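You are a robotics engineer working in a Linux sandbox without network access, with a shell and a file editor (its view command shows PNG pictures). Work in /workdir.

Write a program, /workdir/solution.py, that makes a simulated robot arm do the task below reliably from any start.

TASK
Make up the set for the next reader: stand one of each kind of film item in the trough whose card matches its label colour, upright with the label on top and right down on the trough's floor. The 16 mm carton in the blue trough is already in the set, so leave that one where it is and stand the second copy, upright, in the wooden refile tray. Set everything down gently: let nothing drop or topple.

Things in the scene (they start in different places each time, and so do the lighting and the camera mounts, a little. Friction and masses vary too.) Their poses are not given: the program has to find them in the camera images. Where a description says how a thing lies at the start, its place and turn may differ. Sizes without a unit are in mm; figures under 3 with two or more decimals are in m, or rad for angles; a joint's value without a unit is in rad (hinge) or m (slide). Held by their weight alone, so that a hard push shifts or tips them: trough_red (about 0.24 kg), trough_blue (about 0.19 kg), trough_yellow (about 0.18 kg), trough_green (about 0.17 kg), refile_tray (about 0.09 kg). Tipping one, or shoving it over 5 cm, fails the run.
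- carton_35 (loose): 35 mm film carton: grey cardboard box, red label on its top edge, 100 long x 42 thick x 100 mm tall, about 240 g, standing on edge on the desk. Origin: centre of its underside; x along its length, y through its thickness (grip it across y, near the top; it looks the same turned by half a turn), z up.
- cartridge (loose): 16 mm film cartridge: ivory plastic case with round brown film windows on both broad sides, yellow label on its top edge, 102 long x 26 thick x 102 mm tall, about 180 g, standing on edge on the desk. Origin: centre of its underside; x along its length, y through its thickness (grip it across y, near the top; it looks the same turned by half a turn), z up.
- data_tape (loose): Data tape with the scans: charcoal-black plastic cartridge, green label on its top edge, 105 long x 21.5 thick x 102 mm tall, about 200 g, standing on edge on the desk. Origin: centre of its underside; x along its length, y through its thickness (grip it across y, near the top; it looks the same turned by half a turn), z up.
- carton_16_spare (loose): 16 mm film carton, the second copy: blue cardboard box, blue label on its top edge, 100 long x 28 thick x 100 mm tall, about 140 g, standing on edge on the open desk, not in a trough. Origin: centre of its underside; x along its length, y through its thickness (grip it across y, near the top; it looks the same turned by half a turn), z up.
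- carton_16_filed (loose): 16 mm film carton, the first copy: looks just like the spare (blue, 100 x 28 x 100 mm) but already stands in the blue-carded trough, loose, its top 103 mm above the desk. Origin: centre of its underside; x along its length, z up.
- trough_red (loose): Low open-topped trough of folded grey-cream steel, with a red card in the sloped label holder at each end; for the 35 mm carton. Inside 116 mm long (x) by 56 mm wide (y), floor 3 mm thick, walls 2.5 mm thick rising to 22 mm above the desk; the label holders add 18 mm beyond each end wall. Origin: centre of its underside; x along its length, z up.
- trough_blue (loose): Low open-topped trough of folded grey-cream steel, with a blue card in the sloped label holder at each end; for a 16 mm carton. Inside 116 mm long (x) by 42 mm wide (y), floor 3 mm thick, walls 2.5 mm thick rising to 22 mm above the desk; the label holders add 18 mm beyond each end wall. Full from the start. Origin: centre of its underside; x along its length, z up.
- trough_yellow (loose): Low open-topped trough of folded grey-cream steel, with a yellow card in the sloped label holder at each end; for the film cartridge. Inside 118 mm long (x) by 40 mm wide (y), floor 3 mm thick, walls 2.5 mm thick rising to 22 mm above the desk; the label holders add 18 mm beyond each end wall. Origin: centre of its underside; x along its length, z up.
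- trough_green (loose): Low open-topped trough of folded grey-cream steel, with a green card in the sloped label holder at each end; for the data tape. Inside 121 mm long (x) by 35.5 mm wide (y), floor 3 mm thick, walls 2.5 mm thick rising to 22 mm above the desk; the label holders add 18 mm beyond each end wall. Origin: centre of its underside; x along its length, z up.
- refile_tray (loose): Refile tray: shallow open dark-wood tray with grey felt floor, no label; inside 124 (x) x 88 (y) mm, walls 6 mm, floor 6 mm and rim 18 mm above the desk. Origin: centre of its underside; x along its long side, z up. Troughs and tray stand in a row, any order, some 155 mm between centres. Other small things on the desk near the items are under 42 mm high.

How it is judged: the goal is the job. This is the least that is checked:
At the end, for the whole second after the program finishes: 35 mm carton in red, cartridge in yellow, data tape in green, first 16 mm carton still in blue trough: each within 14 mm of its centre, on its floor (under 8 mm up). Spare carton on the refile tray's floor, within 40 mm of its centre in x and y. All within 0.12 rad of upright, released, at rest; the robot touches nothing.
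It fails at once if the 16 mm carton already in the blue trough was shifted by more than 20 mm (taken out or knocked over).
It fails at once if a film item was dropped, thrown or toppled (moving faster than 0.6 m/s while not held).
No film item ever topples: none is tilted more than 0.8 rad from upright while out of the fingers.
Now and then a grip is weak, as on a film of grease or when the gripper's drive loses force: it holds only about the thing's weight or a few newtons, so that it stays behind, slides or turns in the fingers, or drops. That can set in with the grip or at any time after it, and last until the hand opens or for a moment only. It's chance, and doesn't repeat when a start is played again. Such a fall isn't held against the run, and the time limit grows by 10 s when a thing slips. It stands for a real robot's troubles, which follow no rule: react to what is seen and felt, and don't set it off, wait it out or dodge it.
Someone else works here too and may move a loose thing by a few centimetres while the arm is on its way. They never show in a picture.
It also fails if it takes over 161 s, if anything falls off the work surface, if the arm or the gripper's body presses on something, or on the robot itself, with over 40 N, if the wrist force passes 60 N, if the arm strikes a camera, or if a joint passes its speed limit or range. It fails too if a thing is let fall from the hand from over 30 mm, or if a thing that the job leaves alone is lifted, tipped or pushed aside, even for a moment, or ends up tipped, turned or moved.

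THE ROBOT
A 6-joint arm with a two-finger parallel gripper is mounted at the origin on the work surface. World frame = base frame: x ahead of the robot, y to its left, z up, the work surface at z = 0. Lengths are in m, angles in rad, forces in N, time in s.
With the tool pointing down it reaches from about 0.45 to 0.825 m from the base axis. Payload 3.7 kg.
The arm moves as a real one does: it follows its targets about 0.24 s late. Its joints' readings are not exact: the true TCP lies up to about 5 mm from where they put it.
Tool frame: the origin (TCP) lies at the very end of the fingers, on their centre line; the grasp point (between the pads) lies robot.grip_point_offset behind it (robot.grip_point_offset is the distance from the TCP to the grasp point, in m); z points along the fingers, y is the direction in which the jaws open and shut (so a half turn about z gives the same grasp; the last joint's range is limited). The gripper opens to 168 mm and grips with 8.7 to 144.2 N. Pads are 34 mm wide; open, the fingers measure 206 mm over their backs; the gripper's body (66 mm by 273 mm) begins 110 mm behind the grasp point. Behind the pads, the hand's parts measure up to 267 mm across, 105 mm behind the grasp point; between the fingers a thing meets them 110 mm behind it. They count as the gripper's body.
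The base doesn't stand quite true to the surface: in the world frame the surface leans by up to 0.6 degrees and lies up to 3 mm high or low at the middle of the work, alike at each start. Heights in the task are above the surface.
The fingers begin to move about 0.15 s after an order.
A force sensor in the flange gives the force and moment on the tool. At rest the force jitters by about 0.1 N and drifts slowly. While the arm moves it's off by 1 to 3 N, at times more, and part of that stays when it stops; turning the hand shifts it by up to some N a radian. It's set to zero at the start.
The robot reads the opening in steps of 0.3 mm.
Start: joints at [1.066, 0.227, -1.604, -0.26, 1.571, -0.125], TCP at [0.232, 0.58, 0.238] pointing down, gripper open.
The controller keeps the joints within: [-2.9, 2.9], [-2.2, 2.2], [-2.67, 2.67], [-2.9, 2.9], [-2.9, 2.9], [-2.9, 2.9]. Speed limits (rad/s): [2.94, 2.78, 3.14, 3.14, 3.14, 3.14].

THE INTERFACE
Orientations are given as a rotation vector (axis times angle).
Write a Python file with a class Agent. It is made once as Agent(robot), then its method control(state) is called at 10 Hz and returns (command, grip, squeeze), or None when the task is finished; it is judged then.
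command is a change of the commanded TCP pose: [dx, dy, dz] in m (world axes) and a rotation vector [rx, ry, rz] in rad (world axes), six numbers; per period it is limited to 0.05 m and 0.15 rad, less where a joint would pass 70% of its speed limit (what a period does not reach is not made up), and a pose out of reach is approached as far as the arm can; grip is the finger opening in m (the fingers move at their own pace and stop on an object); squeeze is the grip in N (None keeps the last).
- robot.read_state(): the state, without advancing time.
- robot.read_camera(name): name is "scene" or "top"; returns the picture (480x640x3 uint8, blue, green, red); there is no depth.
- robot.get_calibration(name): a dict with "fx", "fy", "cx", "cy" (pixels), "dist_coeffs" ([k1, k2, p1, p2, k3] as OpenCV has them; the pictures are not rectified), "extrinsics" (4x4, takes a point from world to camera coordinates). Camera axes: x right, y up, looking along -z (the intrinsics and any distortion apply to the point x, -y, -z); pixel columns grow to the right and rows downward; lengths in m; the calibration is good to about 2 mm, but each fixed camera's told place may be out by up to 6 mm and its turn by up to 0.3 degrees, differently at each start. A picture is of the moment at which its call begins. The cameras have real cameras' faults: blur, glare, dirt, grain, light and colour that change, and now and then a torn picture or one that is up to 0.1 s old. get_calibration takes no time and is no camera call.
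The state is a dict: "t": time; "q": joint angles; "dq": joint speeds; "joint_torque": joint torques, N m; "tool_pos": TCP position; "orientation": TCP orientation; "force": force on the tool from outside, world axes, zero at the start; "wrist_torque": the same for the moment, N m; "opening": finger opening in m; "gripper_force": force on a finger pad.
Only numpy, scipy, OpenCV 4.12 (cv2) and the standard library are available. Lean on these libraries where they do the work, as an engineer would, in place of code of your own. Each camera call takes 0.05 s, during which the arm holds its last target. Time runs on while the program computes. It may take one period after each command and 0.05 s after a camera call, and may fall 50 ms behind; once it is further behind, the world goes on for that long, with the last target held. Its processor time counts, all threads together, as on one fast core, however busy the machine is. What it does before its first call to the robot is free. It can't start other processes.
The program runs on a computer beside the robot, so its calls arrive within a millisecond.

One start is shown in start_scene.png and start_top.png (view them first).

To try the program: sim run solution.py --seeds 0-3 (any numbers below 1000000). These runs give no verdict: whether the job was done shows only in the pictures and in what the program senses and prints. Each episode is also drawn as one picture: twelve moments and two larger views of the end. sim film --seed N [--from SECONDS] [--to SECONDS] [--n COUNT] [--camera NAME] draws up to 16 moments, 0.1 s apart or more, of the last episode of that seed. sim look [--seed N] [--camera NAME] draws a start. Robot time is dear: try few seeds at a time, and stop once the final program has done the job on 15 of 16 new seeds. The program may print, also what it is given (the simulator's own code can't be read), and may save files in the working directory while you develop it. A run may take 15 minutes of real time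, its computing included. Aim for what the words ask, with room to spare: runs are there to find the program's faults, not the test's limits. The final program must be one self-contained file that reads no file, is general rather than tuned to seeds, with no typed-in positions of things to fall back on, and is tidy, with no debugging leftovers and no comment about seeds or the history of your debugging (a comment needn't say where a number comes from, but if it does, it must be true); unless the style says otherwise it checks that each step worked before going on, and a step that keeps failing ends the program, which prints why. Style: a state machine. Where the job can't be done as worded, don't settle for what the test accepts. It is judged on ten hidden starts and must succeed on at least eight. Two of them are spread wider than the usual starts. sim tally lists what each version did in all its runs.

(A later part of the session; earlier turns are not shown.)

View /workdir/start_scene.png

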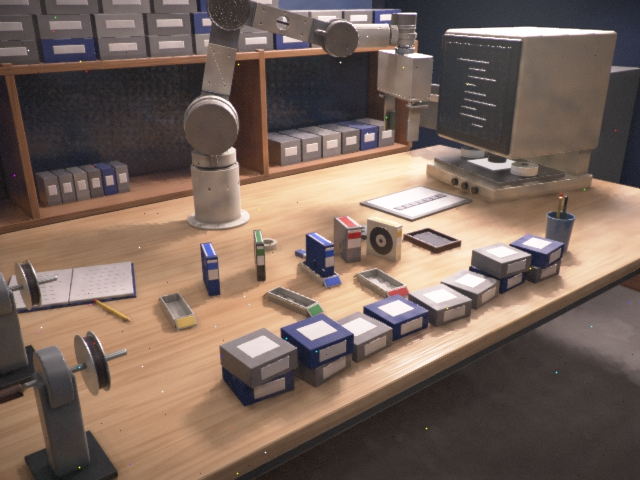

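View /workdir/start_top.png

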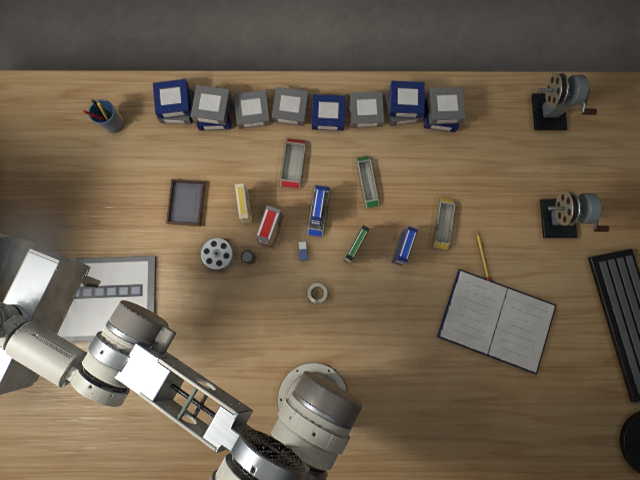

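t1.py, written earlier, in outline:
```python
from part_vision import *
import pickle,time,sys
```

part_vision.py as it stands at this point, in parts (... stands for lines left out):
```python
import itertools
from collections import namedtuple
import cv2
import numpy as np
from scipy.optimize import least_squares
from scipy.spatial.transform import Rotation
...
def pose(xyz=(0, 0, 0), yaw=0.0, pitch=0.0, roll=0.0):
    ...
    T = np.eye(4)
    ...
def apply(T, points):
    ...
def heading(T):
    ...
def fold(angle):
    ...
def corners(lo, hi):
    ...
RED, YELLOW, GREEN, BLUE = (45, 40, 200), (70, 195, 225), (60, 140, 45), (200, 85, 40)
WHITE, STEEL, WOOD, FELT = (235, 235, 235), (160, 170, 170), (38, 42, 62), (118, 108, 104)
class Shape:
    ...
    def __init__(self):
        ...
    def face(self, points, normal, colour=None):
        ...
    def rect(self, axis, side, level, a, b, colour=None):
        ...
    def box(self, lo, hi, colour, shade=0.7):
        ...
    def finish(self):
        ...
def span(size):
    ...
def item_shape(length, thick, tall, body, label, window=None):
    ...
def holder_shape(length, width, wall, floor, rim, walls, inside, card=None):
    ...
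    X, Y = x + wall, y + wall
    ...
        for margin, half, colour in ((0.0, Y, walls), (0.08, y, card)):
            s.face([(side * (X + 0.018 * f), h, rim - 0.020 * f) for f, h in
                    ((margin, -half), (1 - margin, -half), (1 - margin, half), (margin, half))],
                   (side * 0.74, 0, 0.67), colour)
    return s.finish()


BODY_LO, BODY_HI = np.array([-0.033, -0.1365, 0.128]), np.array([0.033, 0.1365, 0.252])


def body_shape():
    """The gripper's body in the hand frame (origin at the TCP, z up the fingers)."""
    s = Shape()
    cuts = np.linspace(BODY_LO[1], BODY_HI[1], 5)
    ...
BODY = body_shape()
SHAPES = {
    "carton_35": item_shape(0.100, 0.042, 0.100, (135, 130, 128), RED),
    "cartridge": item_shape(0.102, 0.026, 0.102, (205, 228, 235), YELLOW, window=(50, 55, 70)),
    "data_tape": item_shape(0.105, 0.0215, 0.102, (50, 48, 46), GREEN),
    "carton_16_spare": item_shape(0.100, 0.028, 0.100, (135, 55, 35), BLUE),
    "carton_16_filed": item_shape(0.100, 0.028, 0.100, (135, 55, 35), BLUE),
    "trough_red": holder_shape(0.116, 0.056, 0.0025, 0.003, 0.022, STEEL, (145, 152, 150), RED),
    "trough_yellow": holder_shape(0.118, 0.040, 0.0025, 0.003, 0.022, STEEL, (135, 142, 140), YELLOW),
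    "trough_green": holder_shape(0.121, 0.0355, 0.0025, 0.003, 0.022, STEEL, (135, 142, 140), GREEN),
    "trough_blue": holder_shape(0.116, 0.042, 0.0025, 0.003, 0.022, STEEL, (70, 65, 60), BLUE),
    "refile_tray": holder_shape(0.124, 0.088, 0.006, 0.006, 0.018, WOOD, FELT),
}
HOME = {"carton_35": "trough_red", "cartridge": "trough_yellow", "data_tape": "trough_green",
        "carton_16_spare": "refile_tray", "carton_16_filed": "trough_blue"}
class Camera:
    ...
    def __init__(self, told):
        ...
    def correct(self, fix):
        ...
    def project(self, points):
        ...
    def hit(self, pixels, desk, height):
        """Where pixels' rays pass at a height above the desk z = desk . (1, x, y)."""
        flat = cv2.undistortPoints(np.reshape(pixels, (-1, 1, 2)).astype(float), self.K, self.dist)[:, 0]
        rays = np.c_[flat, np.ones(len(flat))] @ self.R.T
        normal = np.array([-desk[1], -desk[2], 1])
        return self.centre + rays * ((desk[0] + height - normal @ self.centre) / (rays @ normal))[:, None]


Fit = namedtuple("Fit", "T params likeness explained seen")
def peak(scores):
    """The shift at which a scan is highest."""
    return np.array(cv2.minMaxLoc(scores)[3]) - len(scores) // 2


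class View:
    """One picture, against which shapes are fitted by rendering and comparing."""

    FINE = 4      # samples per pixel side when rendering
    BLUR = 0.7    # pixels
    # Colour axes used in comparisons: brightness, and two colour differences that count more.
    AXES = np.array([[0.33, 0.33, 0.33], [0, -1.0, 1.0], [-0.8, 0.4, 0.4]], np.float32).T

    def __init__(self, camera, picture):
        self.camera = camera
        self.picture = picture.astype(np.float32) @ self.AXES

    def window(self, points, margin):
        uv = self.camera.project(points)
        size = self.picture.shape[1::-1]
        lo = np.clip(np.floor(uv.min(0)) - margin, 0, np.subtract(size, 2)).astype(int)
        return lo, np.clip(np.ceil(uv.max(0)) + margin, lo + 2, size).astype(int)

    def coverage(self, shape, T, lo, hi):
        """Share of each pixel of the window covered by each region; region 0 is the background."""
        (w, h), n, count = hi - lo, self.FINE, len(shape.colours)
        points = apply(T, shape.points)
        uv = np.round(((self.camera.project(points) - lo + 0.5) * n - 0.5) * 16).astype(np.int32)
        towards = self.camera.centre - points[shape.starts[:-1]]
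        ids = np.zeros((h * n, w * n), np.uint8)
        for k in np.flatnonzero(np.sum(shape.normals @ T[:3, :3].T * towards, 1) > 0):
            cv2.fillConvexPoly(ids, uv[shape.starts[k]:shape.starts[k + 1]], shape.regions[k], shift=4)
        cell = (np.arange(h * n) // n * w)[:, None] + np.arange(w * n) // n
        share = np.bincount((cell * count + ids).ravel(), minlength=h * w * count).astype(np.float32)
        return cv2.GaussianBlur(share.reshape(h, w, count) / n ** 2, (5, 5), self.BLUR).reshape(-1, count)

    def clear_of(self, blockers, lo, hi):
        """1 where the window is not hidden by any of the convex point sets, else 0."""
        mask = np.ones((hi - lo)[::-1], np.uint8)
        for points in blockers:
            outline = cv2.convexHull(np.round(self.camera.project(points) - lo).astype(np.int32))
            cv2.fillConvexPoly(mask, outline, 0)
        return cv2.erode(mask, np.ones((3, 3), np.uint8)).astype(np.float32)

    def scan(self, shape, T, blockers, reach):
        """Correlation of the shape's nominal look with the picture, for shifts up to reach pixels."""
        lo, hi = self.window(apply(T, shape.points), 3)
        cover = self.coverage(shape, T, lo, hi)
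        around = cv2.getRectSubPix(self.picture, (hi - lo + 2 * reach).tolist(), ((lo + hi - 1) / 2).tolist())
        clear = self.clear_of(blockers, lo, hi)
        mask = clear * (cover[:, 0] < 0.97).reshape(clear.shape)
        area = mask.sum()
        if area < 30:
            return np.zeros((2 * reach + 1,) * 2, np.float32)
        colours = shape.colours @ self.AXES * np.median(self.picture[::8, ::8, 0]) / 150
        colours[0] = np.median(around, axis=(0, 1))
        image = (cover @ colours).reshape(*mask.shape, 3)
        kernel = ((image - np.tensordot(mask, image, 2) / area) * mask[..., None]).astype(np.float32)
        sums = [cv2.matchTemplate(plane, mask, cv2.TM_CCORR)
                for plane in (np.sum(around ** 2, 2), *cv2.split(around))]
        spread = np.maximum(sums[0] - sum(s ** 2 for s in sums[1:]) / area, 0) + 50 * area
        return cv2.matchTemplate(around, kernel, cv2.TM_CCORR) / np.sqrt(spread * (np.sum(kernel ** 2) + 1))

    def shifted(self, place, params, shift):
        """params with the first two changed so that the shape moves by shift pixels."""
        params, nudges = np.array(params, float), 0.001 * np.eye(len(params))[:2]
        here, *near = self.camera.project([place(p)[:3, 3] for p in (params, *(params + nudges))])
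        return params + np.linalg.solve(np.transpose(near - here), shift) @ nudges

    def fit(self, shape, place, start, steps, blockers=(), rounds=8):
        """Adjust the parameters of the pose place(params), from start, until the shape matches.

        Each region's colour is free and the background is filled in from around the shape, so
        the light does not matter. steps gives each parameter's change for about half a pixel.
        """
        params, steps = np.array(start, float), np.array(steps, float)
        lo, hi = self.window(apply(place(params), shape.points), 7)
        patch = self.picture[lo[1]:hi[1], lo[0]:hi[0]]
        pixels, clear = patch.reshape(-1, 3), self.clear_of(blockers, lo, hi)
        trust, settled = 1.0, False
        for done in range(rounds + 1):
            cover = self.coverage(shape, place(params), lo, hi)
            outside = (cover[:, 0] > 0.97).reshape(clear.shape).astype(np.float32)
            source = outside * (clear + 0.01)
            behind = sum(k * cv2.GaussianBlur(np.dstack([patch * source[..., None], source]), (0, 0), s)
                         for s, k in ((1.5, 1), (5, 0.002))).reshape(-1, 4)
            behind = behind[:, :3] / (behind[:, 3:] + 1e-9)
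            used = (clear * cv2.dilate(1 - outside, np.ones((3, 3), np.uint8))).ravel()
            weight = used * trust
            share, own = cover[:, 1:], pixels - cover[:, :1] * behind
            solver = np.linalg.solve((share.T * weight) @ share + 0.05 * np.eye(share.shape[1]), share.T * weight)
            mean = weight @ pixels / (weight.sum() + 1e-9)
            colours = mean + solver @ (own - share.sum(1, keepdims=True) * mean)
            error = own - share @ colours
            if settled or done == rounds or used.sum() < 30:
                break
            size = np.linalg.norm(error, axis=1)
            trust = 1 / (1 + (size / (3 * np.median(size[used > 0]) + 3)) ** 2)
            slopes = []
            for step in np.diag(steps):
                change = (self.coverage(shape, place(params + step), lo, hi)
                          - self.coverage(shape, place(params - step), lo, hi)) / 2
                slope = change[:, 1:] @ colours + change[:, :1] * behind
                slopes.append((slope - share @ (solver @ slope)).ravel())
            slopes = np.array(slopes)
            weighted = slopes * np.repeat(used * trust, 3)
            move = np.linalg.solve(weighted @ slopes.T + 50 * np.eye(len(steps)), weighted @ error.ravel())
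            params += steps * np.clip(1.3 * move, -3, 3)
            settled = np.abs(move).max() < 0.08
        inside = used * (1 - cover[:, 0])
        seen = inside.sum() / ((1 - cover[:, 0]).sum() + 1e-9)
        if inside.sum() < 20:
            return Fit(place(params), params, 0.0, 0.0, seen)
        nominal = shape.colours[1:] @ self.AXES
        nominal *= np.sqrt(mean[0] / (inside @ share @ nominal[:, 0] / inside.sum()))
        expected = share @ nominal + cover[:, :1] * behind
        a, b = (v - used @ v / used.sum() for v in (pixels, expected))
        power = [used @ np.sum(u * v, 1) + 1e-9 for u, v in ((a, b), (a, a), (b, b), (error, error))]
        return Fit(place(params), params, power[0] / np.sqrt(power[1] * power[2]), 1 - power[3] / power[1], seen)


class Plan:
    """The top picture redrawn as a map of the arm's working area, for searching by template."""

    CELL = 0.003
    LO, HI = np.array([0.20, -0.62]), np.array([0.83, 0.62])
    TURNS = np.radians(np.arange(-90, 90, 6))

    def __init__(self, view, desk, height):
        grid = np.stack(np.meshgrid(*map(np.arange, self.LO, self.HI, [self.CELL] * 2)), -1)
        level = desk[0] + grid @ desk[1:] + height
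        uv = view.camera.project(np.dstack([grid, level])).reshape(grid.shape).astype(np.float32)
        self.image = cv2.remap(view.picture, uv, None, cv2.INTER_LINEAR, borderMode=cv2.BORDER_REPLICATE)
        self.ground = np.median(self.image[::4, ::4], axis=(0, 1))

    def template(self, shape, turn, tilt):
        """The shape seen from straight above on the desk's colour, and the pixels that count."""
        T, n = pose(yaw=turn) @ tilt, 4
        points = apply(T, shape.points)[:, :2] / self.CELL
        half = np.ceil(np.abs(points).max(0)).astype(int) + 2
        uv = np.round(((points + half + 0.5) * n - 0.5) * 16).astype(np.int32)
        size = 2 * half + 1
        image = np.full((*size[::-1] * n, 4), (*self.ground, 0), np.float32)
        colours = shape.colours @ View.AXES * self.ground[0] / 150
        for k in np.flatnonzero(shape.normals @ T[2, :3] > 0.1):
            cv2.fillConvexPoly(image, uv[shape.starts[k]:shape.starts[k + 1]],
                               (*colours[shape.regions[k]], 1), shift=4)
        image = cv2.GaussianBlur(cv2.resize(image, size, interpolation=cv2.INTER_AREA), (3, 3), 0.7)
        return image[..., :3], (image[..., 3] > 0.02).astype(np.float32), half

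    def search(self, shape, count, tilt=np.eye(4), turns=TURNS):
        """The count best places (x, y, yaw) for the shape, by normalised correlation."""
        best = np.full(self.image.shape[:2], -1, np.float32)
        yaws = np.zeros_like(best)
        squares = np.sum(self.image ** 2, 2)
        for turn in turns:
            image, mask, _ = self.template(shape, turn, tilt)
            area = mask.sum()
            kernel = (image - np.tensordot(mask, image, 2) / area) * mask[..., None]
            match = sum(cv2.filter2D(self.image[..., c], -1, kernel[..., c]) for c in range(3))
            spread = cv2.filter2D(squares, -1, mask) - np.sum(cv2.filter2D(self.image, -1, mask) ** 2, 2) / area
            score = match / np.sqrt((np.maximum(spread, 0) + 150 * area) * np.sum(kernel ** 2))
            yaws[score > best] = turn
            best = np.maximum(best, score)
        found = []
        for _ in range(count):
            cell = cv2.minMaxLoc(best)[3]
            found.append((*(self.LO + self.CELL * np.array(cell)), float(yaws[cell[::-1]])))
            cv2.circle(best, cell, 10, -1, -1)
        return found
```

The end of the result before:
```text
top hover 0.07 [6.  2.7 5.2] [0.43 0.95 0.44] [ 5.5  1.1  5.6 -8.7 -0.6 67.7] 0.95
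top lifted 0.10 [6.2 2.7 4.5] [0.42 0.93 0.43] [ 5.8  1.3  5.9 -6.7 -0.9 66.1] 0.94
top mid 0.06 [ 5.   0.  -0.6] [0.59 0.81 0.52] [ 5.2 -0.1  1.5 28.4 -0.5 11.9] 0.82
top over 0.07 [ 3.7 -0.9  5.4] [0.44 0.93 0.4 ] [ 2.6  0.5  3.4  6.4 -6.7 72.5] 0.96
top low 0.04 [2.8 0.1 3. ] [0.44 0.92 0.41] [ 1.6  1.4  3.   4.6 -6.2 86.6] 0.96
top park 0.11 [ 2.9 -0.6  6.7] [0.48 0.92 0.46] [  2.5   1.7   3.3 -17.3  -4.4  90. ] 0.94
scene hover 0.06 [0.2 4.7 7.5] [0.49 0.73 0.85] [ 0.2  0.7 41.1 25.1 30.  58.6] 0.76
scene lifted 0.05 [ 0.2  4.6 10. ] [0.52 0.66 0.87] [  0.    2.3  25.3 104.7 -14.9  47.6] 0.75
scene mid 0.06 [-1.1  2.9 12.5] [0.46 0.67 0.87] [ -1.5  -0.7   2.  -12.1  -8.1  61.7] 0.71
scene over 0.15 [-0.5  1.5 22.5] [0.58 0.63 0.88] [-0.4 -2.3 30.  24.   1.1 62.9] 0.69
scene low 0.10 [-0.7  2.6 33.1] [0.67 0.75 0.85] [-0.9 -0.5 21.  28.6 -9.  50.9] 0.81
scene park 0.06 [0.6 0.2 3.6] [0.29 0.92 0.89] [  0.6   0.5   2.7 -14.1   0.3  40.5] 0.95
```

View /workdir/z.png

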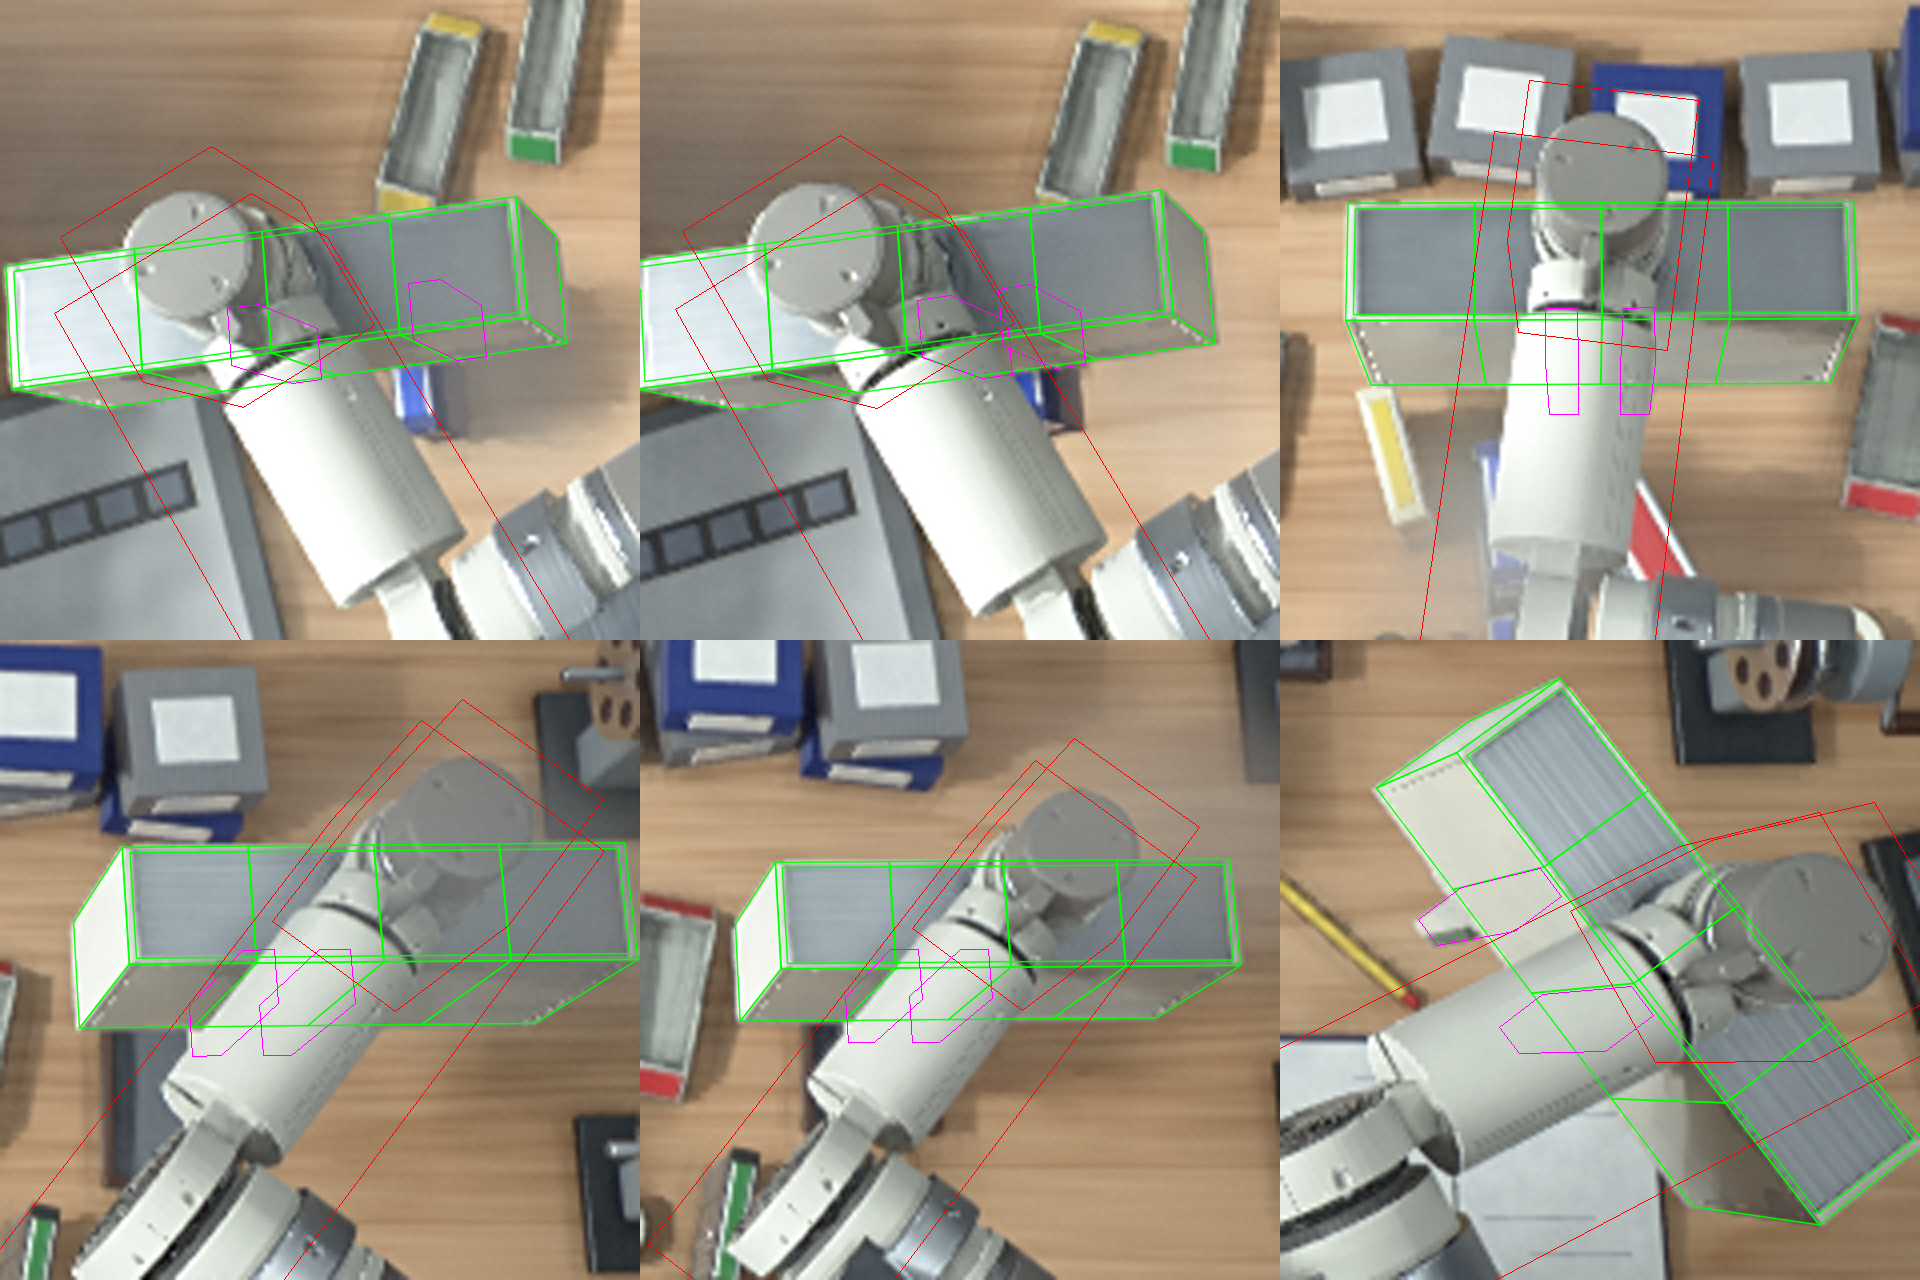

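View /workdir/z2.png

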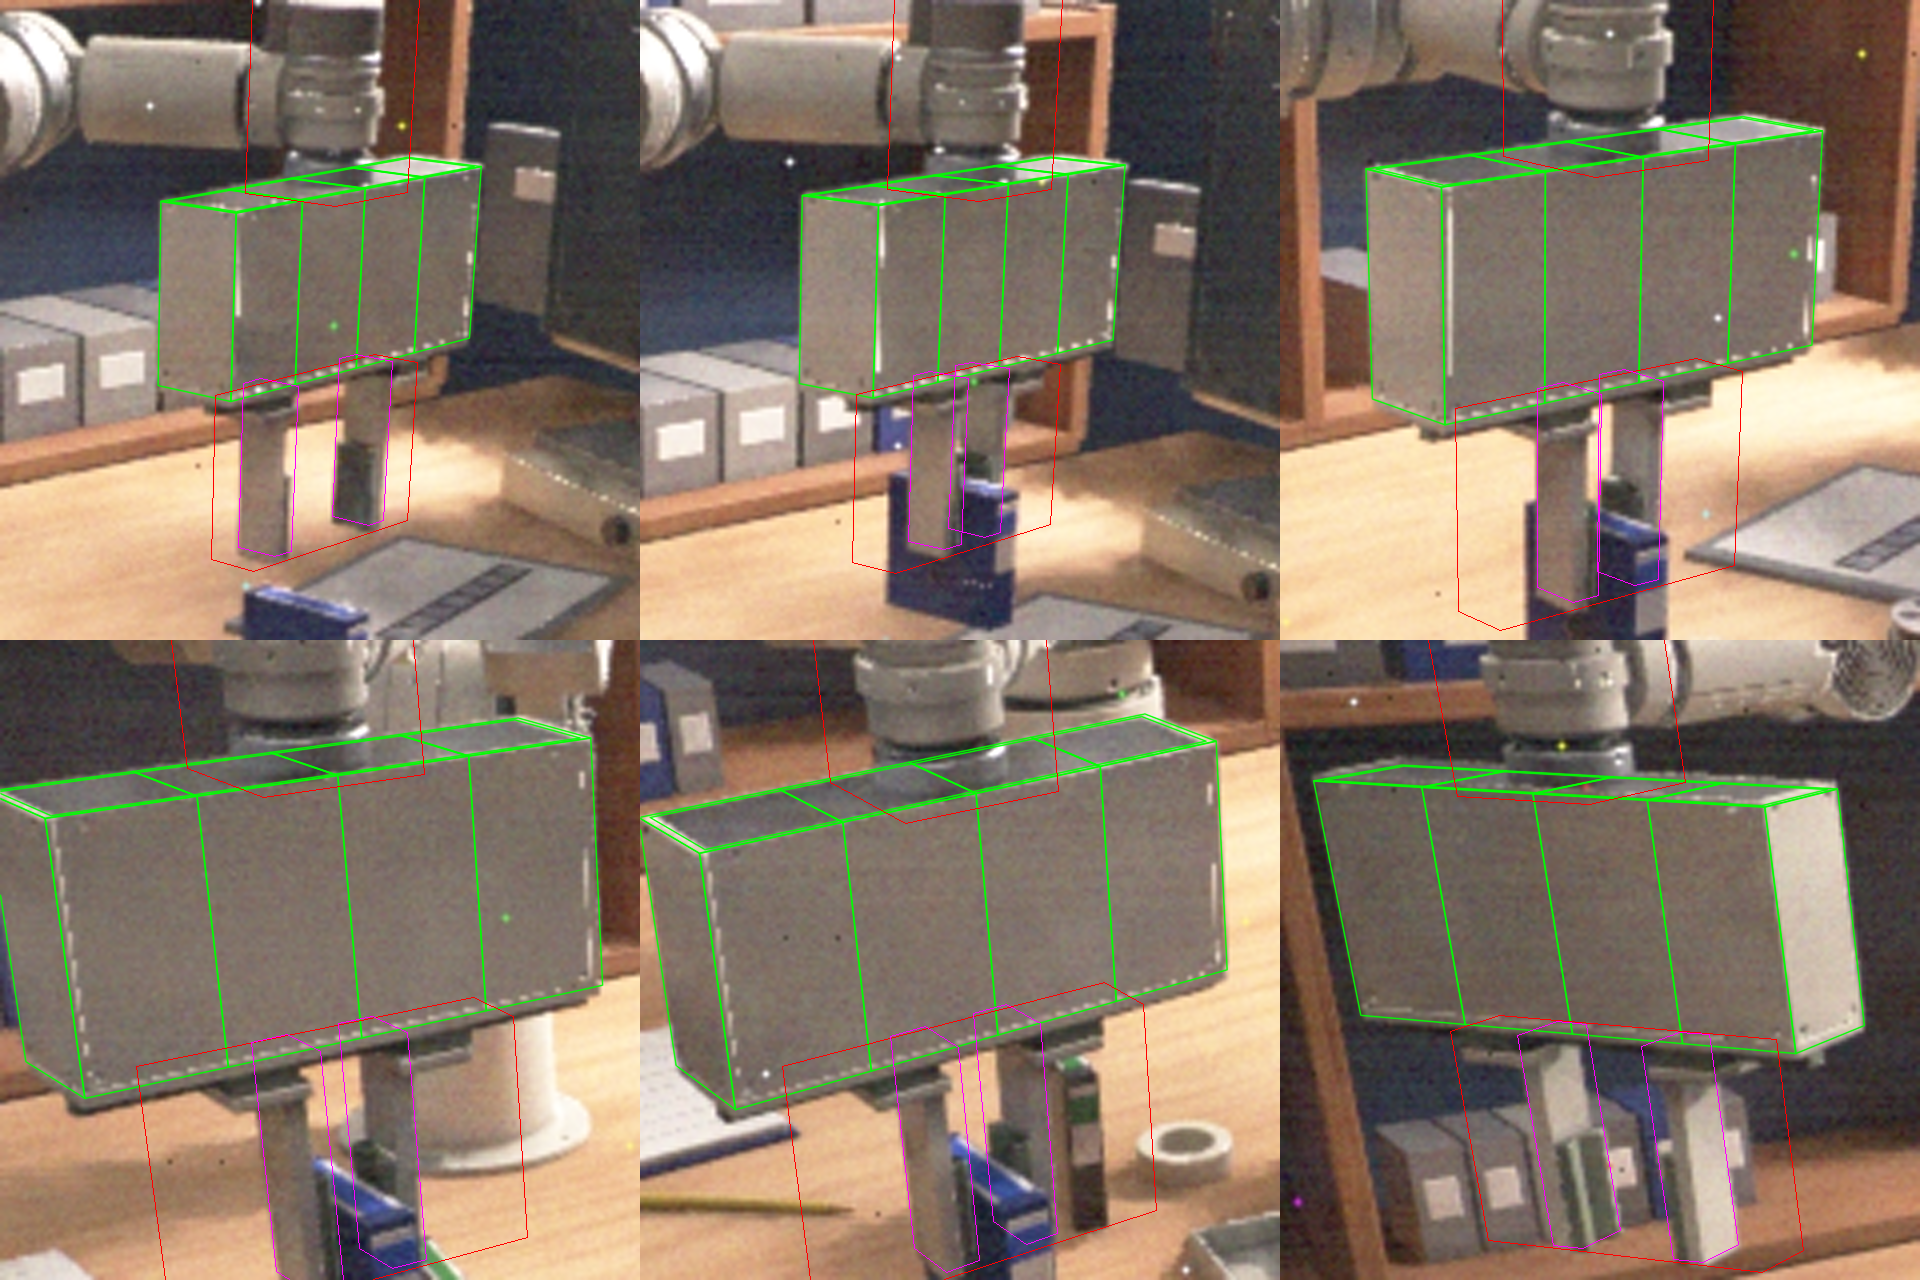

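```bash
cd /workdir; python3 - <<'E'
s=open('part_vision.py').read()
s=s.replace("-0.1365, 0.128]), np.array([0.033, 0.1365, 0.252])","-0.1365, 0.1235]), np.array([0.033, 0.1365, 0.2555])")
s=s.replace("CELL = 0.003","CELL = 0.004").replace("np.arange(-90, 90, 6)","np.arange(-90, 90, 7.5)").replace("cv2.circle(best, cell, 10,","cv2.circle(best, cell, 9,")
s=s.replace("(3, 3), 0.7)","(3, 3), 0.6)")
s=s.replace("        self.image = cv2.remap(view.picture, uv","        self.image = cv2.remap(cv2.GaussianBlur(view.picture, (3, 3), 0.5), uv")
s=s.replace('''    def shifted(self''','''    def scan_outline(self, shape, T, blockers, reach):
        """Like scan, but from the directions of edges along the outline, whatever the colours."""
        def edges(image):
            gx, gy = (np.atleast_3d(cv2.Sobel(image, -1, *order, scale=1 / 8)) for order in ((1, 0), (0, 1)))
            return np.dstack([np.sum(v, 2) for v in (gx * gx - gy * gy, 2 * gx * gy)])

        lo, hi = self.window(apply(T, shape.points), 3)
        clear = self.clear_of(blockers, lo, hi)
        outline = edges(self.coverage(shape, T, lo, hi)[:, 0].reshape(clear.shape).copy()) * clear[..., None]
        found = edges(cv2.getRectSubPix(self.picture, (hi - lo + 2 * reach).tolist(), ((lo + hi - 1) / 2).tolist()))
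        found /= np.linalg.norm(found, axis=2, keepdims=True) + 60
        return cv2.matchTemplate(found, outline, cv2.TM_CCORR) / (np.linalg.norm(outline, axis=2).sum() + 1e-6)

    def shifted(self''')
open('part_vision.py','w').write(s)
E
cat > part_world.py <<'E'


# --------------------------------------------------------------------------- what is where

PAD_WIDTH, FINGER_THICK, FINGER_LENGTH = 0.034, 0.019, 0.1165
GRIP_HEIGHT = 0.050   # fingertips above an item's underside; clutter is lower than this
FOUND = 0.6           # least likeness of a fit that counts as the thing itself


def floor_of(holder):
    return SHAPES[holder].faces[0][0, 2]


def anchor(name, T):
    """The middle of a thing's top: the point by which its place in a picture is recorded."""
    return apply(T, (0, 0, SHAPES[name].hi[2]))


def hull(name, T):
    return apply(T, corners(SHAPES[name].lo, SHAPES[name].hi))


def finger_hulls(hand, opening):
    return [apply(hand, corners((-PAD_WIDTH / 2, side * opening / 2, 0),
                                (PAD_WIDTH / 2, side * (opening / 2 + FINGER_THICK), FINGER_LENGTH)))
            for side in (-1, 1)]


def wrist_hulls(hand):
    """Generous boxes round the wrist and the forearm, for a hand that points down."""
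    x, y, _ = hand[:3, 3]
    along = pose(hand[:3, 3], np.arctan2(y, x) - np.arcsin(0.078 / np.hypot(x, y)))
    return [apply(along, corners((-0.04, -0.04, 0.25), (0.04, 0.04, 0.39))),
            apply(along, corners((-0.30, -0.045, 0.30), (0.0, 0.045, 0.39)))]


def finger_room(T, opening, other, other_T):
    """Distance on the desk between the fingers, opened around the pose T, and another item."""
    xs, ys = np.linspace(*span(PAD_WIDTH), 7), opening / 2 + np.linspace(0, FINGER_THICK, 4)
    points = [(x, side * y, 0) for x in xs for y in ys for side in (-1, 1)]
    outside = np.abs(apply(np.linalg.inv(other_T) @ T, points))[:, :2] - SHAPES[other].hi[:2]
    return np.min(np.linalg.norm(np.maximum(outside, 0), axis=1) + np.minimum(outside.max(1), 0))


class Workplace:
    """The poses of the things in the arm's own frame, and the calibration that gives them.

    The top camera locates things. Sightings of the gripper's body tie both cameras to the arm,
    and things seen by both cameras give the height and lean of the desk.
    """

    def __init__(self, robot):
        self.robot = robot
        self.top, self.side = (Camera(robot.get_calibration(name)) for name in ("top", "scene"))
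        self.estimate = np.zeros(15)   # top camera's correction, scene camera's, desk plane
        self.desk = np.zeros(3)
        self.poses = {}        # name: 4x4 pose
        self.sightings = {}    # name: (pixel in the top picture, yaw, likeness)
        self.marks = {}        # name: (pixel in the scene picture, likeness)
        self.hands, self.pairs, self.touches = [], [], []

    def look(self, camera, frames=3):
        """The median of a few pictures, which removes tears and some of the grain."""
        name = "top" if camera is self.top else "scene"
        stack = [self.robot.read_camera(name) for _ in range(frames)]
        for last in range(frames - 1, frames // 2 - 1, -1):
            for k in range(last):
                stack[k], stack[k + 1] = cv2.min(stack[k], stack[k + 1]), cv2.max(stack[k], stack[k + 1])
        return View(camera, stack[frames // 2])

    def level(self, xy):
        return self.desk[0] + self.desk[1:] @ xy[:2]

    def standing(self, base):
        """Poses by (x, y, yaw) for something upright whose underside is base above the desk."""
        return lambda p: pose((p[0], p[1], self.level(p) + base), p[2])

    def base_of(self, name, xy):
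        """Height of a thing's underside: an item stands on the floor of a holder it is in."""
        for holder in HOME.values() if name in HOME else ():
            if holder in self.poses:
                local = apply(np.linalg.inv(self.poses[holder]), (xy[0], xy[1], 0))
                if np.all(np.abs(local[:2]) < SHAPES[holder].faces[0][:, :2].max(0)):
                    return floor_of(holder)
        return 0.0

    def blockers(self, name, camera):
        """Outlines of the known things that may hide part of this one."""
        if camera is self.top:
            return [] if name in HOME else [hull(n, T) for n, T in self.poses.items() if n in HOME]
        reach = {n: np.linalg.norm((T[:3, 3] - camera.centre)[:2]) for n, T in self.poses.items()}
        return [hull(n, T) for n, T in self.poses.items() if n != name and reach[n] < reach[name] + 0.02]

    # ---- calibration

    def calibrate(self, near):
        """Fit both cameras and the desk to all sightings, trusting most those near a point."""
        spread = np.r_[np.tile([0.003] * 3 + [0.004] * 3, 2), 0.004, 0.007, 0.007]
        hands = [(camera, np.array([h[1] for h in own]), np.array([h[2] for h in own]))
                 for camera in (self.top, self.side) if (own := [h for h in self.hands if h[0] is camera])]
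        pairs, touches = np.reshape(self.pairs, (-1, 5)), np.reshape(self.touches, (-1, 3))

        def errors(scaled):
            x = scaled * spread
            self.top.correct(x[:6])
            self.side.correct(x[6:12])
            self.desk = np.r_[x[12] - 0.6 * x[13], x[13:]]
            parts = [scaled, (touches[:, :2] @ self.desk[1:] - touches[:, 2]) / 0.001]
            for camera, points, pixels in hands:
                doubt = 0.4 + 1.5 * np.linalg.norm(points[:, :2] - near[:2], axis=1, keepdims=True)
                parts.append(((camera.project(points) - pixels) / doubt).ravel())
            if len(pairs):
                points = self.top.hit(pairs[:, :2], self.desk, pairs[:, 4])
                parts.append((self.side.project(points) - pairs[:, 2:4]).ravel() / 0.7)
            return np.concatenate(parts)

        self.estimate = least_squares(errors, self.estimate, loss="soft_l1", f_scale=2, ftol=1e-3).x
        errors(self.estimate)
        self.update_poses()

    def update_poses(self):
        for name in sorted(self.sightings, key=HOME.__contains__):
            pixel, yaw, _ = self.sightings[name]
            height = SHAPES[name].hi[2]
            base = self.base_of(name, self.top.hit(pixel, self.desk, height)[0])
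            self.poses[name] = self.standing(base)((*self.top.hit(pixel, self.desk, height + base)[0, :2], yaw))

    def sight_hand(self, hand, views):
        """Find the gripper's body in each view and calibrate again."""
        middle = (0, 0, 0.22)
        for view in views:
            if view.camera is self.top:
                across, hidden = np.eye(3)[:2], wrist_hulls(hand)
            else:
                across = np.array([view.camera.R[:, 0], (0, 0, 1)])
                hidden = [wrist_hulls(hand)[0], apply(hand, corners((-0.03, -0.135, 0), (0.03, 0.135, 0.12)))]

            def place(p):
                return pose(p @ across) @ hand

            known = sum(h[0] is view.camera for h in self.hands) >= 2
            scores = view.scan_outline(BODY, hand, hidden, 4 if known else 9)
            start = view.shifted(place, (0, 0), peak(scores))
            fit = view.fit(BODY, place, start, (0.001, 0.001), hidden, rounds=5)
            if scores.max() > 0.25 and np.abs(fit.params - start).max() < 0.004:
                self.hands.append((view.camera, apply(hand, middle), view.camera.project(apply(fit.T, middle))[0]))
        self.calibrate(hand[:3, 3])

    # ---- finding things

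    def fit_top(self, view, name, start):
        return view.fit(SHAPES[name], self.standing(self.base_of(name, start)), start,
                        (0.0015, 0.0015, 0.03), self.blockers(name, self.top))

    def record(self, name, fit):
        self.poses[name] = fit.T
        self.sightings[name] = self.top.project(anchor(name, fit.T))[0], fit.params[2], fit.likeness

    def survey(self, hand, held=None):
        """Locate everything but a held item, with the arm out of the way. Returns what is missing."""
        view, side = self.look(self.top, 5), self.look(self.side, 5)
        before, likeness = dict(self.poses), {n: s[2] for n, s in self.sightings.items()}
        plans = {}

        def candidates(name):
            height = 0.101 if name in HOME else 0.015
            if height not in plans:
                plans[height] = Plan(view, self.desk, height)
            taken = [T[:2, 3] for n, T in self.poses.items() if (n in HOME) == (name in HOME)]
            fits = [self.fit_top(view, name, start) for start in plans[height].search(SHAPES[name], 4)]
            fits = [f for f in fits if all(np.linalg.norm(f.params[:2] - xy) > 0.03 for xy in taken)]
            return sorted(fits, key=lambda f: -f.likeness)

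        def near(name, T):
            return self.fit_top(view, name, (*T[:2, 3], heading(T)))

        def in_blue_trough(fit):
            self.poses["carton_16_filed"] = fit.T
            score = self.fit_around(view, "trough_blue", fit.T).likeness
            del self.poses["carton_16_filed"]
            return score

        for name in HOME:
            self.poses.pop(name, None)
        self.sightings, self.marks = {}, {}
        for name in ("carton_35", "carton_16_filed", "carton_16_spare", "data_tape", "cartridge", *HOME.values()):
            if name == held:
                continue
            self.poses.pop(name, None)
            fits = [near(name, before[name])] if name in before else []
            if name in HOME.values():
                item = next(i for i in HOME if HOME[i] == name)
                if name == "trough_blue" and item in self.poses or self.filled(item, name, before):
                    fits.append(self.fit_around(view, name, self.poses[item]))
            if max((f.likeness for f in fits), default=0) < max(FOUND, likeness.get(name, 0) - 0.08):
                found = candidates(name)
                if name == "carton_16_filed":
                    found = sorted((f for f in found[:2] if f.likeness > FOUND), key=in_blue_trough)[-1:]
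                fits += found
            best = max(fits, key=lambda f: f.likeness, default=None)
            if best and best.likeness > (FOUND if name in HOME else FOUND - 0.1):
                self.record(name, best)
        self.update_poses()
        self.mark(side, hand, first=not self.pairs)
        self.sight_hand(hand, [side])
        return [name for name in SHAPES if name not in self.poses and name != held]

    def filled(self, item, holder, poses):
        """Whether the item stood in this holder at the poses given."""
        return (item in self.poses and item in poses and holder in poses
                and np.linalg.norm((poses[item] - poses[holder])[:2, 3]) < 0.02)

    def fit_around(self, view, holder, item_T):
        """Fit a holder that an item stands in, starting from the item."""
        place, start = self.standing(0), (*item_T[:2, 3], heading(item_T))
        scores = view.scan(SHAPES[holder], place(start), self.blockers(holder, self.top), 4)
        return self.fit_top(view, holder, view.shifted(place, start, peak(scores)))

    def fit_side(self, view, name, shift, hidden):
        T = self.poses[name]
        place = self.standing(T[2, 3] - self.level(T[:2, 3]))
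        start = view.shifted(place, (*T[:2, 3], heading(T)), shift)[:2]
        return view.fit(SHAPES[name], lambda p: place((*p, heading(T))), start, (0.002, 0.002), hidden, rounds=5)

    def mark(self, view, hand, first):
        """Note where each thing is in the scene picture, so that a later move shows."""
        reach = 14 if first else 5
        hidden = {name: self.blockers(name, self.side) for name in self.poses}
        if first:
            common = peak(sum(view.scan(SHAPES[n], T, hidden[n], reach) for n, T in self.poses.items()))
            self.pairs = [(*self.sightings[n][0], *(self.side.project(anchor(n, T))[0] + common),
                           anchor(n, T)[2] - self.level(T[:2, 3])) for n, T in self.poses.items()]
            self.calibrate(hand[:3, 3])
            hidden = {name: self.blockers(name, self.side) for name in self.poses}
        pairs = []
        for name, T in self.poses.items():
            fit = self.fit_side(view, name, peak(view.scan(SHAPES[name], T, hidden[name], 5)), hidden[name])
            if fit.seen > 0.25 and fit.likeness > 0.45:
                self.marks[name] = self.side.project(anchor(name, fit.T))[0], fit.likeness
                pairs.append((*self.sightings[name][0], *self.marks[name][0],
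                              anchor(name, T)[2] - self.level(T[:2, 3])))
        if len(pairs) >= 4:
            self.pairs = pairs

    def has_moved(self, view, name, in_front):
        """Whether the scene camera shows that a thing has left the place where it was marked."""
        if name not in self.marks:
            return False
        pixel, likeness = self.marks[name]
        T, hidden = self.poses[name], self.blockers(name, self.side) + in_front
        offset = pixel - self.side.project(anchor(name, T))[0]
        here = self.fit_side(view, name, offset, hidden)
        if here.seen < 0.2:
            return False
        best = max(here, self.fit_side(view, name, peak(view.scan(SHAPES[name], T, hidden, 22)), hidden),
                   key=lambda f: f.likeness + 0.05 * (f is here))
        shift = np.linalg.norm(self.side.project(anchor(name, best.T))[0] - pixel)
        return shift > 1.8 or best.likeness < 0.6 * likeness

    def in_hand(self, view, name, hand, grasp):
        """The held item's pose in the hand: grasp itself, unless the picture shows a slide or turn."""
        shape = SHAPES[name]
        reach = np.linalg.norm((hand[:3, 3] - self.side.centre)[:2])
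        hidden = [min(finger_hulls(hand, 2 * shape.hi[1]), key=lambda h: np.linalg.norm(h.mean(0) - self.side.centre))]
        hidden += [hull(n, T) for n, T in self.poses.items()
                   if n != name and np.linalg.norm((T[:3, 3] - self.side.centre)[:2]) < reach + 0.02]
        pivot = pose((0, 0, 0.02))

        def place(p):
            return hand @ pose((p[2], 0, p[0])) @ pivot @ pose(pitch=p[1]) @ np.linalg.inv(pivot) @ grasp

        def refine(start):
            return view.fit(shape, lambda p: place((*p, 0)), start, (0.0015, 0.03), hidden, rounds=6)

        fit = refine((0, 0))
        rise = np.diff(self.side.project([hand[:3, 3], hand[:3, 3] + (0, 0, 0.001)]), axis=0)[0]
        trials = []
        for turn in np.linspace(-0.75, 0.75, 11):
            scores = view.scan(shape, place((0, turn, 0)), hidden, 24)
            for slide in np.arange(-46, 12, 2):
                u, v = np.clip(np.round(rise * slide).astype(int) + 24, 1, 47)
                trials.append((scores[v, u - 1:u + 2].max(), slide / 1000, turn))
        fit = max(fit, refine(max(trials)[1:]), key=lambda f: f.likeness + 0.03 * (f is fit))
        if fit.likeness < 0.4 or (abs(fit.params[0]) < 0.004 and abs(fit.params[1]) < 0.06):
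            return grasp
        return np.linalg.inv(hand) @ fit.T

    # ---- planning

    def target(self, item):
        """Where the item belongs."""
        return self.poses[HOME[item]] @ pose((0, 0, floor_of(HOME[item])))

    def is_home(self, item):
        """Whether the item was seen standing within its holder's walls."""
        offset = np.linalg.inv(self.target(item)) @ self.poses[item]
        limit = (0.02, 0.03, 0.5) if HOME[item] == "refile_tray" else (0.012, 0.011, 0.2)
        return bool(np.all(np.abs([*offset[:2, 3], fold(heading(offset))]) < limit))

    def opening_at(self, item, T, most):
        """A finger opening around the item at T that shares the room with its neighbours."""
        thick = 2 * SHAPES[item].hi[1]
        room = min(finger_room(T, thick, n, other) for n, other in self.poses.items() if n in HOME and n != item)
        return thick + 2 * np.clip(room / 2, 0.003, most)

    def next_item(self, items):
        """The first of the order in which the items least crowd the fingers and hide the troughs."""
        def outline(name, T):
            return cv2.convexHull(self.side.project(hull(name, T)).astype(np.float32))

        def hindrance(item, other, other_T):
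            room = [finger_room(T, 2 * SHAPES[item].hi[1], other, other_T)
                    for T in (self.poses[item], self.target(item))]
            cost = sum(10 * max(0, 1 - r / 0.025) ** 2 for r in room)
            holder, T = HOME[item], self.poses[HOME[item]]
            if np.linalg.norm(other_T[:3, 3] - self.side.centre) < np.linalg.norm(T[:3, 3] - self.side.centre):
                own = outline(holder, T)
                cost += cv2.intersectConvexConvex(own, outline(other, other_T))[0] / cv2.contourArea(own)
            return cost

        cost = {(a, b): hindrance(a, b, self.poses[b]) + hindrance(b, a, self.target(a))
                for a, b in itertools.permutations(items, 2)}
        return min(itertools.permutations(items),
                   key=lambda order: sum(cost[pair] for pair in itertools.combinations(order, 2)))[0]
E
python3 - <<'E'
s=open('/workdir/part_vision.py').read()
open('/workdir/part_vision.py','w').write(s)
E
cat > t3.py <<'E'
import sys,pickle,time
exec(open('part_vision.py').read()+open('part_world.py').read())
from t1 import draw,cal
from multiprocessing import Pool
class R:
    def __init__(s,im): s.im=im
    def get_calibration(s,n): return cal[n]
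    def read_camera(s,n): return s.im
Workplace.mark=lambda *a,**k:None
Workplace.sight_hand=lambda *a,**k:None
def one(s):
    im=cv2.imread(f'pics/top_{s}.png');w=Workplace(R(im));t=time.process_time()
    miss=w.survey(np.eye(4));t=time.process_time()-t
    o=cv2.resize(im[125:315,140:490],None,fx=1.4,fy=1.4)
    for n,T in w.poses.items():
        sh=SHAPES[n];P=apply(T,corners((sh.lo[0],sh.lo[1],sh.hi[2]),sh.hi));uv=(w.top.project(P)-(140,125)+.5)*1.4-.5
        col={'carton_35':(0,0,255),'cartridge':(0,120,255),'data_tape':(0,255,0),'carton_16_spare':(255,255,0),'carton_16_filed':(255,0,255)}
        c=col.get(n) or col[[k for k in HOME if HOME[k]==n][0]]
        cv2.polylines(o,[cv2.convexHull(np.round(uv*16).astype(np.int32))],True,c,1,cv2.LINE_AA,4)
    cv2.putText(o,str(s),(5,20),0,.7,(0,0,0),2)
    return o,'%d %.1fs '%(s,t)+' '.join('%.2f'%w.sightings[n][2] if n in w.sightings else ' -- ' for n in SHAPES)+(' filed %s'%w.is_home('carton_16_filed') if not miss else ' MISSING')+' rmin %.3f rmax %.3f'%(lambda r:(min(r),max(r)))([np.hypot(*T[:2,3]) for T in w.poses.values()])
if __name__=='__main__':
    res=Pool(4).map(one,range(int(sys.argv[1]),int(sys.argv[2])))
    print(list(SHAPES))
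    for r in res: print(r[1])
    ims=[r[0] for r in res]
    for k in range(0,len(ims),28):
        c=ims[k:k+28];c+=[c[0]*0]*(-len(c)%4)
        cv2.imwrite(f'm{k//28}.png',np.vstack([np.hstack(c[i:i+4]) for i in range(0,len(c),4)]))
E
sed -i 's/self.centre + rays \* ((desk\[0\] + height/self.centre + rays * ((desk[0] + height/' part_vision.py
OMP_NUM_THREADS=1 python3 t3.py 1 61
```

```text
['carton_35', 'cartridge', 'data_tape', 'carton_16_spare', 'carton_16_filed', 'trough_red', 'trough_yellow', 'trough_green', 'trough_blue', 'refile_tray']
1 4.2s 0.91 0.85 0.79 0.90 0.89 0.74 0.71 0.72 0.82 0.90 filed True rmin 0.453 rmax 0.715
2 4.1s 0.92 0.84 0.73 0.92 0.83 0.81 0.82 0.70 0.92 0.87 filed True rmin 0.439 rmax 0.697
3 4.2s 0.89 0.84 0.80 0.87 0.85 0.73 0.76 0.83 0.91 0.90 filed True rmin 0.444 rmax 0.731
4 4.4s 0.92 0.87 0.70 0.90 0.79 0.80 0.82 0.68 0.91 0.77 filed True rmin 0.434 rmax 0.690
5 4.2s 0.91 0.86 0.75 0.93 0.91 0.77 0.67 0.75 0.91 0.91 filed True rmin 0.498 rmax 0.735
6 4.1s 0.92 0.83 0.68 0.89 0.85 0.82 0.65 0.75 0.93 0.81 filed True rmin 0.434 rmax 0.697
7 4.1s 0.93 0.85 0.85 0.90 0.77 0.80 0.78 0.84 0.92 0.93 filed True rmin 0.422 rmax 0.712
8 4.2s 0.93 0.84 0.76 0.88 0.84 0.84 0.81 0.82 0.90 0.93 filed True rmin 0.456 rmax 0.698
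9 4.2s 0.87 0.75 0.79 0.89 0.84 0.79 0.68 0.76 0.88 0.77 filed True rmin 0.496 rmax 0.691
10 4.1s 0.90 0.85 0.82 0.88 0.85 0.81 0.85 0.81 0.89 0.90 filed True rmin 0.490 rmax 0.721
11 4.2s 0.86 0.63 0.78 0.82 0.77 0.80 0.70 0.66 0.79 0.81 filed True rmin 0.418 rmax 0.680
12 4.3s 0.94 0.85 0.86 0.89 0.91 0.76 0.63 0.81 0.80 0.87 filed True rmin 0.437 rmax 0.662
13 4.3s 0.93 0.89 0.79 0.88 0.89 0.74 0.71 0.77 0.89 0.91 filed True rmin 0.450 rmax 0.717
14 4.3s 0.94 0.87 0.72 0.91 0.87 0.76 0.71 0.77 0.88 0.84 filed True rmin 0.454 rmax 0.694
15 4.3s 0.94 0.87 0.76 0.90 0.90 0.80 0.64 0.71 0.83  --  MISSING rmin 0.466 rmax 0.704
16 4.5s 0.92 0.87 0.82 0.89 0.81 0.72 0.75 0.58 0.83 0.87 filed True rmin 0.424 rmax 0.662
17 4.4s 0.94 0.85  --  0.90 0.91 0.80 0.80 0.82 0.93 0.91 MISSING rmin 0.443 rmax 0.699
18 4.4s 0.89 0.68 0.85 0.86 0.79 0.72 0.68 0.77 0.90 0.83 filed True rmin 0.493 rmax 0.711
19 4.4s 0.94 0.88 0.80 0.91 0.90 0.85 0.76 0.84 0.89 0.92 filed True rmin 0.452 rmax 0.708
20 4.5s 0.91 0.85 0.76 0.91 0.75 0.77 0.75 0.78 0.92 0.81 filed True rmin 0.462 rmax 0.725
21 4.4s 0.94 0.84 0.86 0.91 0.88 0.83 0.76 0.78 0.95 0.93 filed True rmin 0.460 rmax 0.706
22 4.4s 0.93 0.88 0.79 0.83 0.87 0.85 0.75 0.74 0.92 0.81 filed True rmin 0.435 rmax 0.704
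23 4.4s 0.93 0.87 0.77 0.90 0.87 0.83 0.83 0.81 0.87 0.90 filed True rmin 0.502 rmax 0.720
24 4.4s 0.94 0.90 0.73 0.88 0.90 0.82 0.76 0.82 0.92 0.83 filed True rmin 0.552 rmax 0.713
25 4.5s 0.89 0.79 0.81 0.89 0.83 0.76 0.73 0.77 0.85 0.88 filed True rmin 0.512 rmax 0.687
26 4.3s 0.89 0.76 0.84 0.89 0.88 0.77 0.73 0.73 0.89 0.81 filed True rmin 0.482 rmax 0.715
27 4.3s 0.93 0.82 0.77 0.89 0.89 0.89 0.85 0.86 0.86 0.90 filed True rmin 0.454 rmax 0.739
28 4.5s 0.94 0.85 0.70 0.90 0.89 0.88 0.80 0.76 0.86 0.81 filed True rmin 0.435 rmax 0.678
29 4.4s 0.93 0.92 0.85 0.90 0.82 0.85 0.82 0.83 0.92 0.90 filed True rmin 0.480 rmax 0.724
30 4.3s 0.89 0.83 0.86 0.93 0.91 0.80 0.56 0.71 0.87 0.89 filed True rmin 0.456 rmax 0.683
31 4.5s 0.92 0.84 0.82 0.86 0.90 0.80 0.75 0.75 0.87 0.86 filed True rmin 0.411 rmax 0.688
32 4.5s 0.90 0.91 0.75 0.91 0.90 0.76 0.76 0.75 0.80 0.91 filed True rmin 0.465 rmax 0.735
33 4.5s 0.96 0.87 0.83 0.94 0.83 0.82 0.84 0.83 0.91 0.93 filed True rmin 0.470 rmax 0.727
34 4.4s 0.94 0.78 0.70 0.87 0.87 0.85 0.81 0.84 0.92 0.85 filed True rmin 0.436 rmax 0.733
35 4.6s 0.96 0.88 0.83 0.93 0.85 0.85 0.80 0.70 0.85 0.89 filed True rmin 0.482 rmax 0.697
36 4.3s 0.95 0.87 0.86 0.90 0.81 0.76 0.79 0.78 0.85 0.90 filed True rmin 0.465 rmax 0.728
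37 4.5s 0.94 0.72 0.69 0.90 0.91 0.78 0.80 0.82 0.90 0.94 filed True rmin 0.443 rmax 0.731
38 4.4s 0.91 0.87 0.78 0.92 0.88 0.80 0.78 0.75 0.87 0.85 filed True rmin 0.500 rmax 0.750
39 4.4s 0.89 0.84  --  0.90 0.89 0.76 0.60 0.77 0.87 0.90 MISSING rmin 0.442 rmax 0.695
40 4.4s 0.94 0.86 0.77 0.90 0.90 0.75 0.75 0.83 0.88 0.89 filed True rmin 0.511 rmax 0.700
41 4.5s 0.94 0.87 0.81 0.93 0.91 0.80 0.77 0.75 0.90 0.91 filed True rmin 0.512 rmax 0.728
42 4.4s 0.94 0.87 0.70 0.93 0.87 0.77 0.66 0.77 0.84 0.89 filed True rmin 0.474 rmax 0.709
43 4.2s 0.94 0.91 0.77 0.91 0.90 0.82 0.78 0.68 0.92 0.88 filed True rmin 0.483 rmax 0.715
44 4.2s 0.89 0.86 0.64 0.92 0.80 0.80 0.70 0.73 0.83 0.89 filed True rmin 0.429 rmax 0.688
45 4.4s 0.92 0.81 0.80 0.86 0.87 0.86 0.82 0.81 0.86 0.90 filed True rmin 0.470 rmax 0.717
46 4.6s 0.88 0.85 0.80 0.89 0.89 0.75 0.60 0.77 0.87 0.80 filed True rmin 0.473 rmax 0.735
47 4.3s 0.92  --  0.78 0.90 0.88 0.75 0.71 0.68 0.86 0.85 MISSING rmin 0.454 rmax 0.732
48 4.3s 0.90 0.88 0.81 0.92 0.87 0.83 0.79 0.86 0.85 0.86 filed True rmin 0.447 rmax 0.731
49 4.4s 0.94 0.82 0.84 0.86 0.87 0.69 0.65 0.79 0.85 0.88 filed True rmin 0.497 rmax 0.696
50 4.3s 0.94 0.83 0.81 0.92 0.84 0.80 0.77 0.79 0.91 0.80 filed True rmin 0.443 rmax 0.706
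51 4.3s 0.94 0.90 0.70 0.88 0.87 0.86 0.82 0.87 0.87 0.85 filed True rmin 0.423 rmax 0.703
52 4.3s 0.95 0.79 0.80 0.89 0.86 0.83 0.87 0.83 0.93 0.87 filed True rmin 0.494 rmax 0.677
53 4.5s 0.94 0.84 0.87 0.91 0.84 0.79 0.76 0.81 0.92 0.82 filed True rmin 0.494 rmax 0.740
54 4.5s 0.88  --  0.79 0.67 0.84 0.83 0.71 0.78 0.91 0.85 MISSING rmin 0.439 rmax 0.838
55 4.3s 0.92 0.86 0.74 0.91 0.79 0.75 0.63 0.78 0.90 0.89 filed True rmin 0.520 rmax 0.721
56 4.4s 0.90 0.69 0.71 0.84 0.81 0.79 0.64 0.81 0.90 0.82 filed True rmin 0.458 rmax 0.734
57 4.3s 0.95 0.89 0.72 0.88 0.76 0.82 0.59 0.72 0.78 0.86 filed True rmin 0.448 rmax 0.826
58 4.6s 0.95 0.88 0.84 0.93 0.89 0.71 0.71 0.80 0.87 0.91 filed True rmin 0.434 rmax 0.689
59 4.3s 0.92 0.88 0.76 0.93 0.91 0.80 0.77 0.83 0.94 0.85 filed True rmin 0.440 rmax 0.699
60 4.4s 0.91 0.81 0.70 0.90 0.86 0.74 0.65 0.75 0.87 0.79 filed True rmin 0.458 rmax 0.729
```

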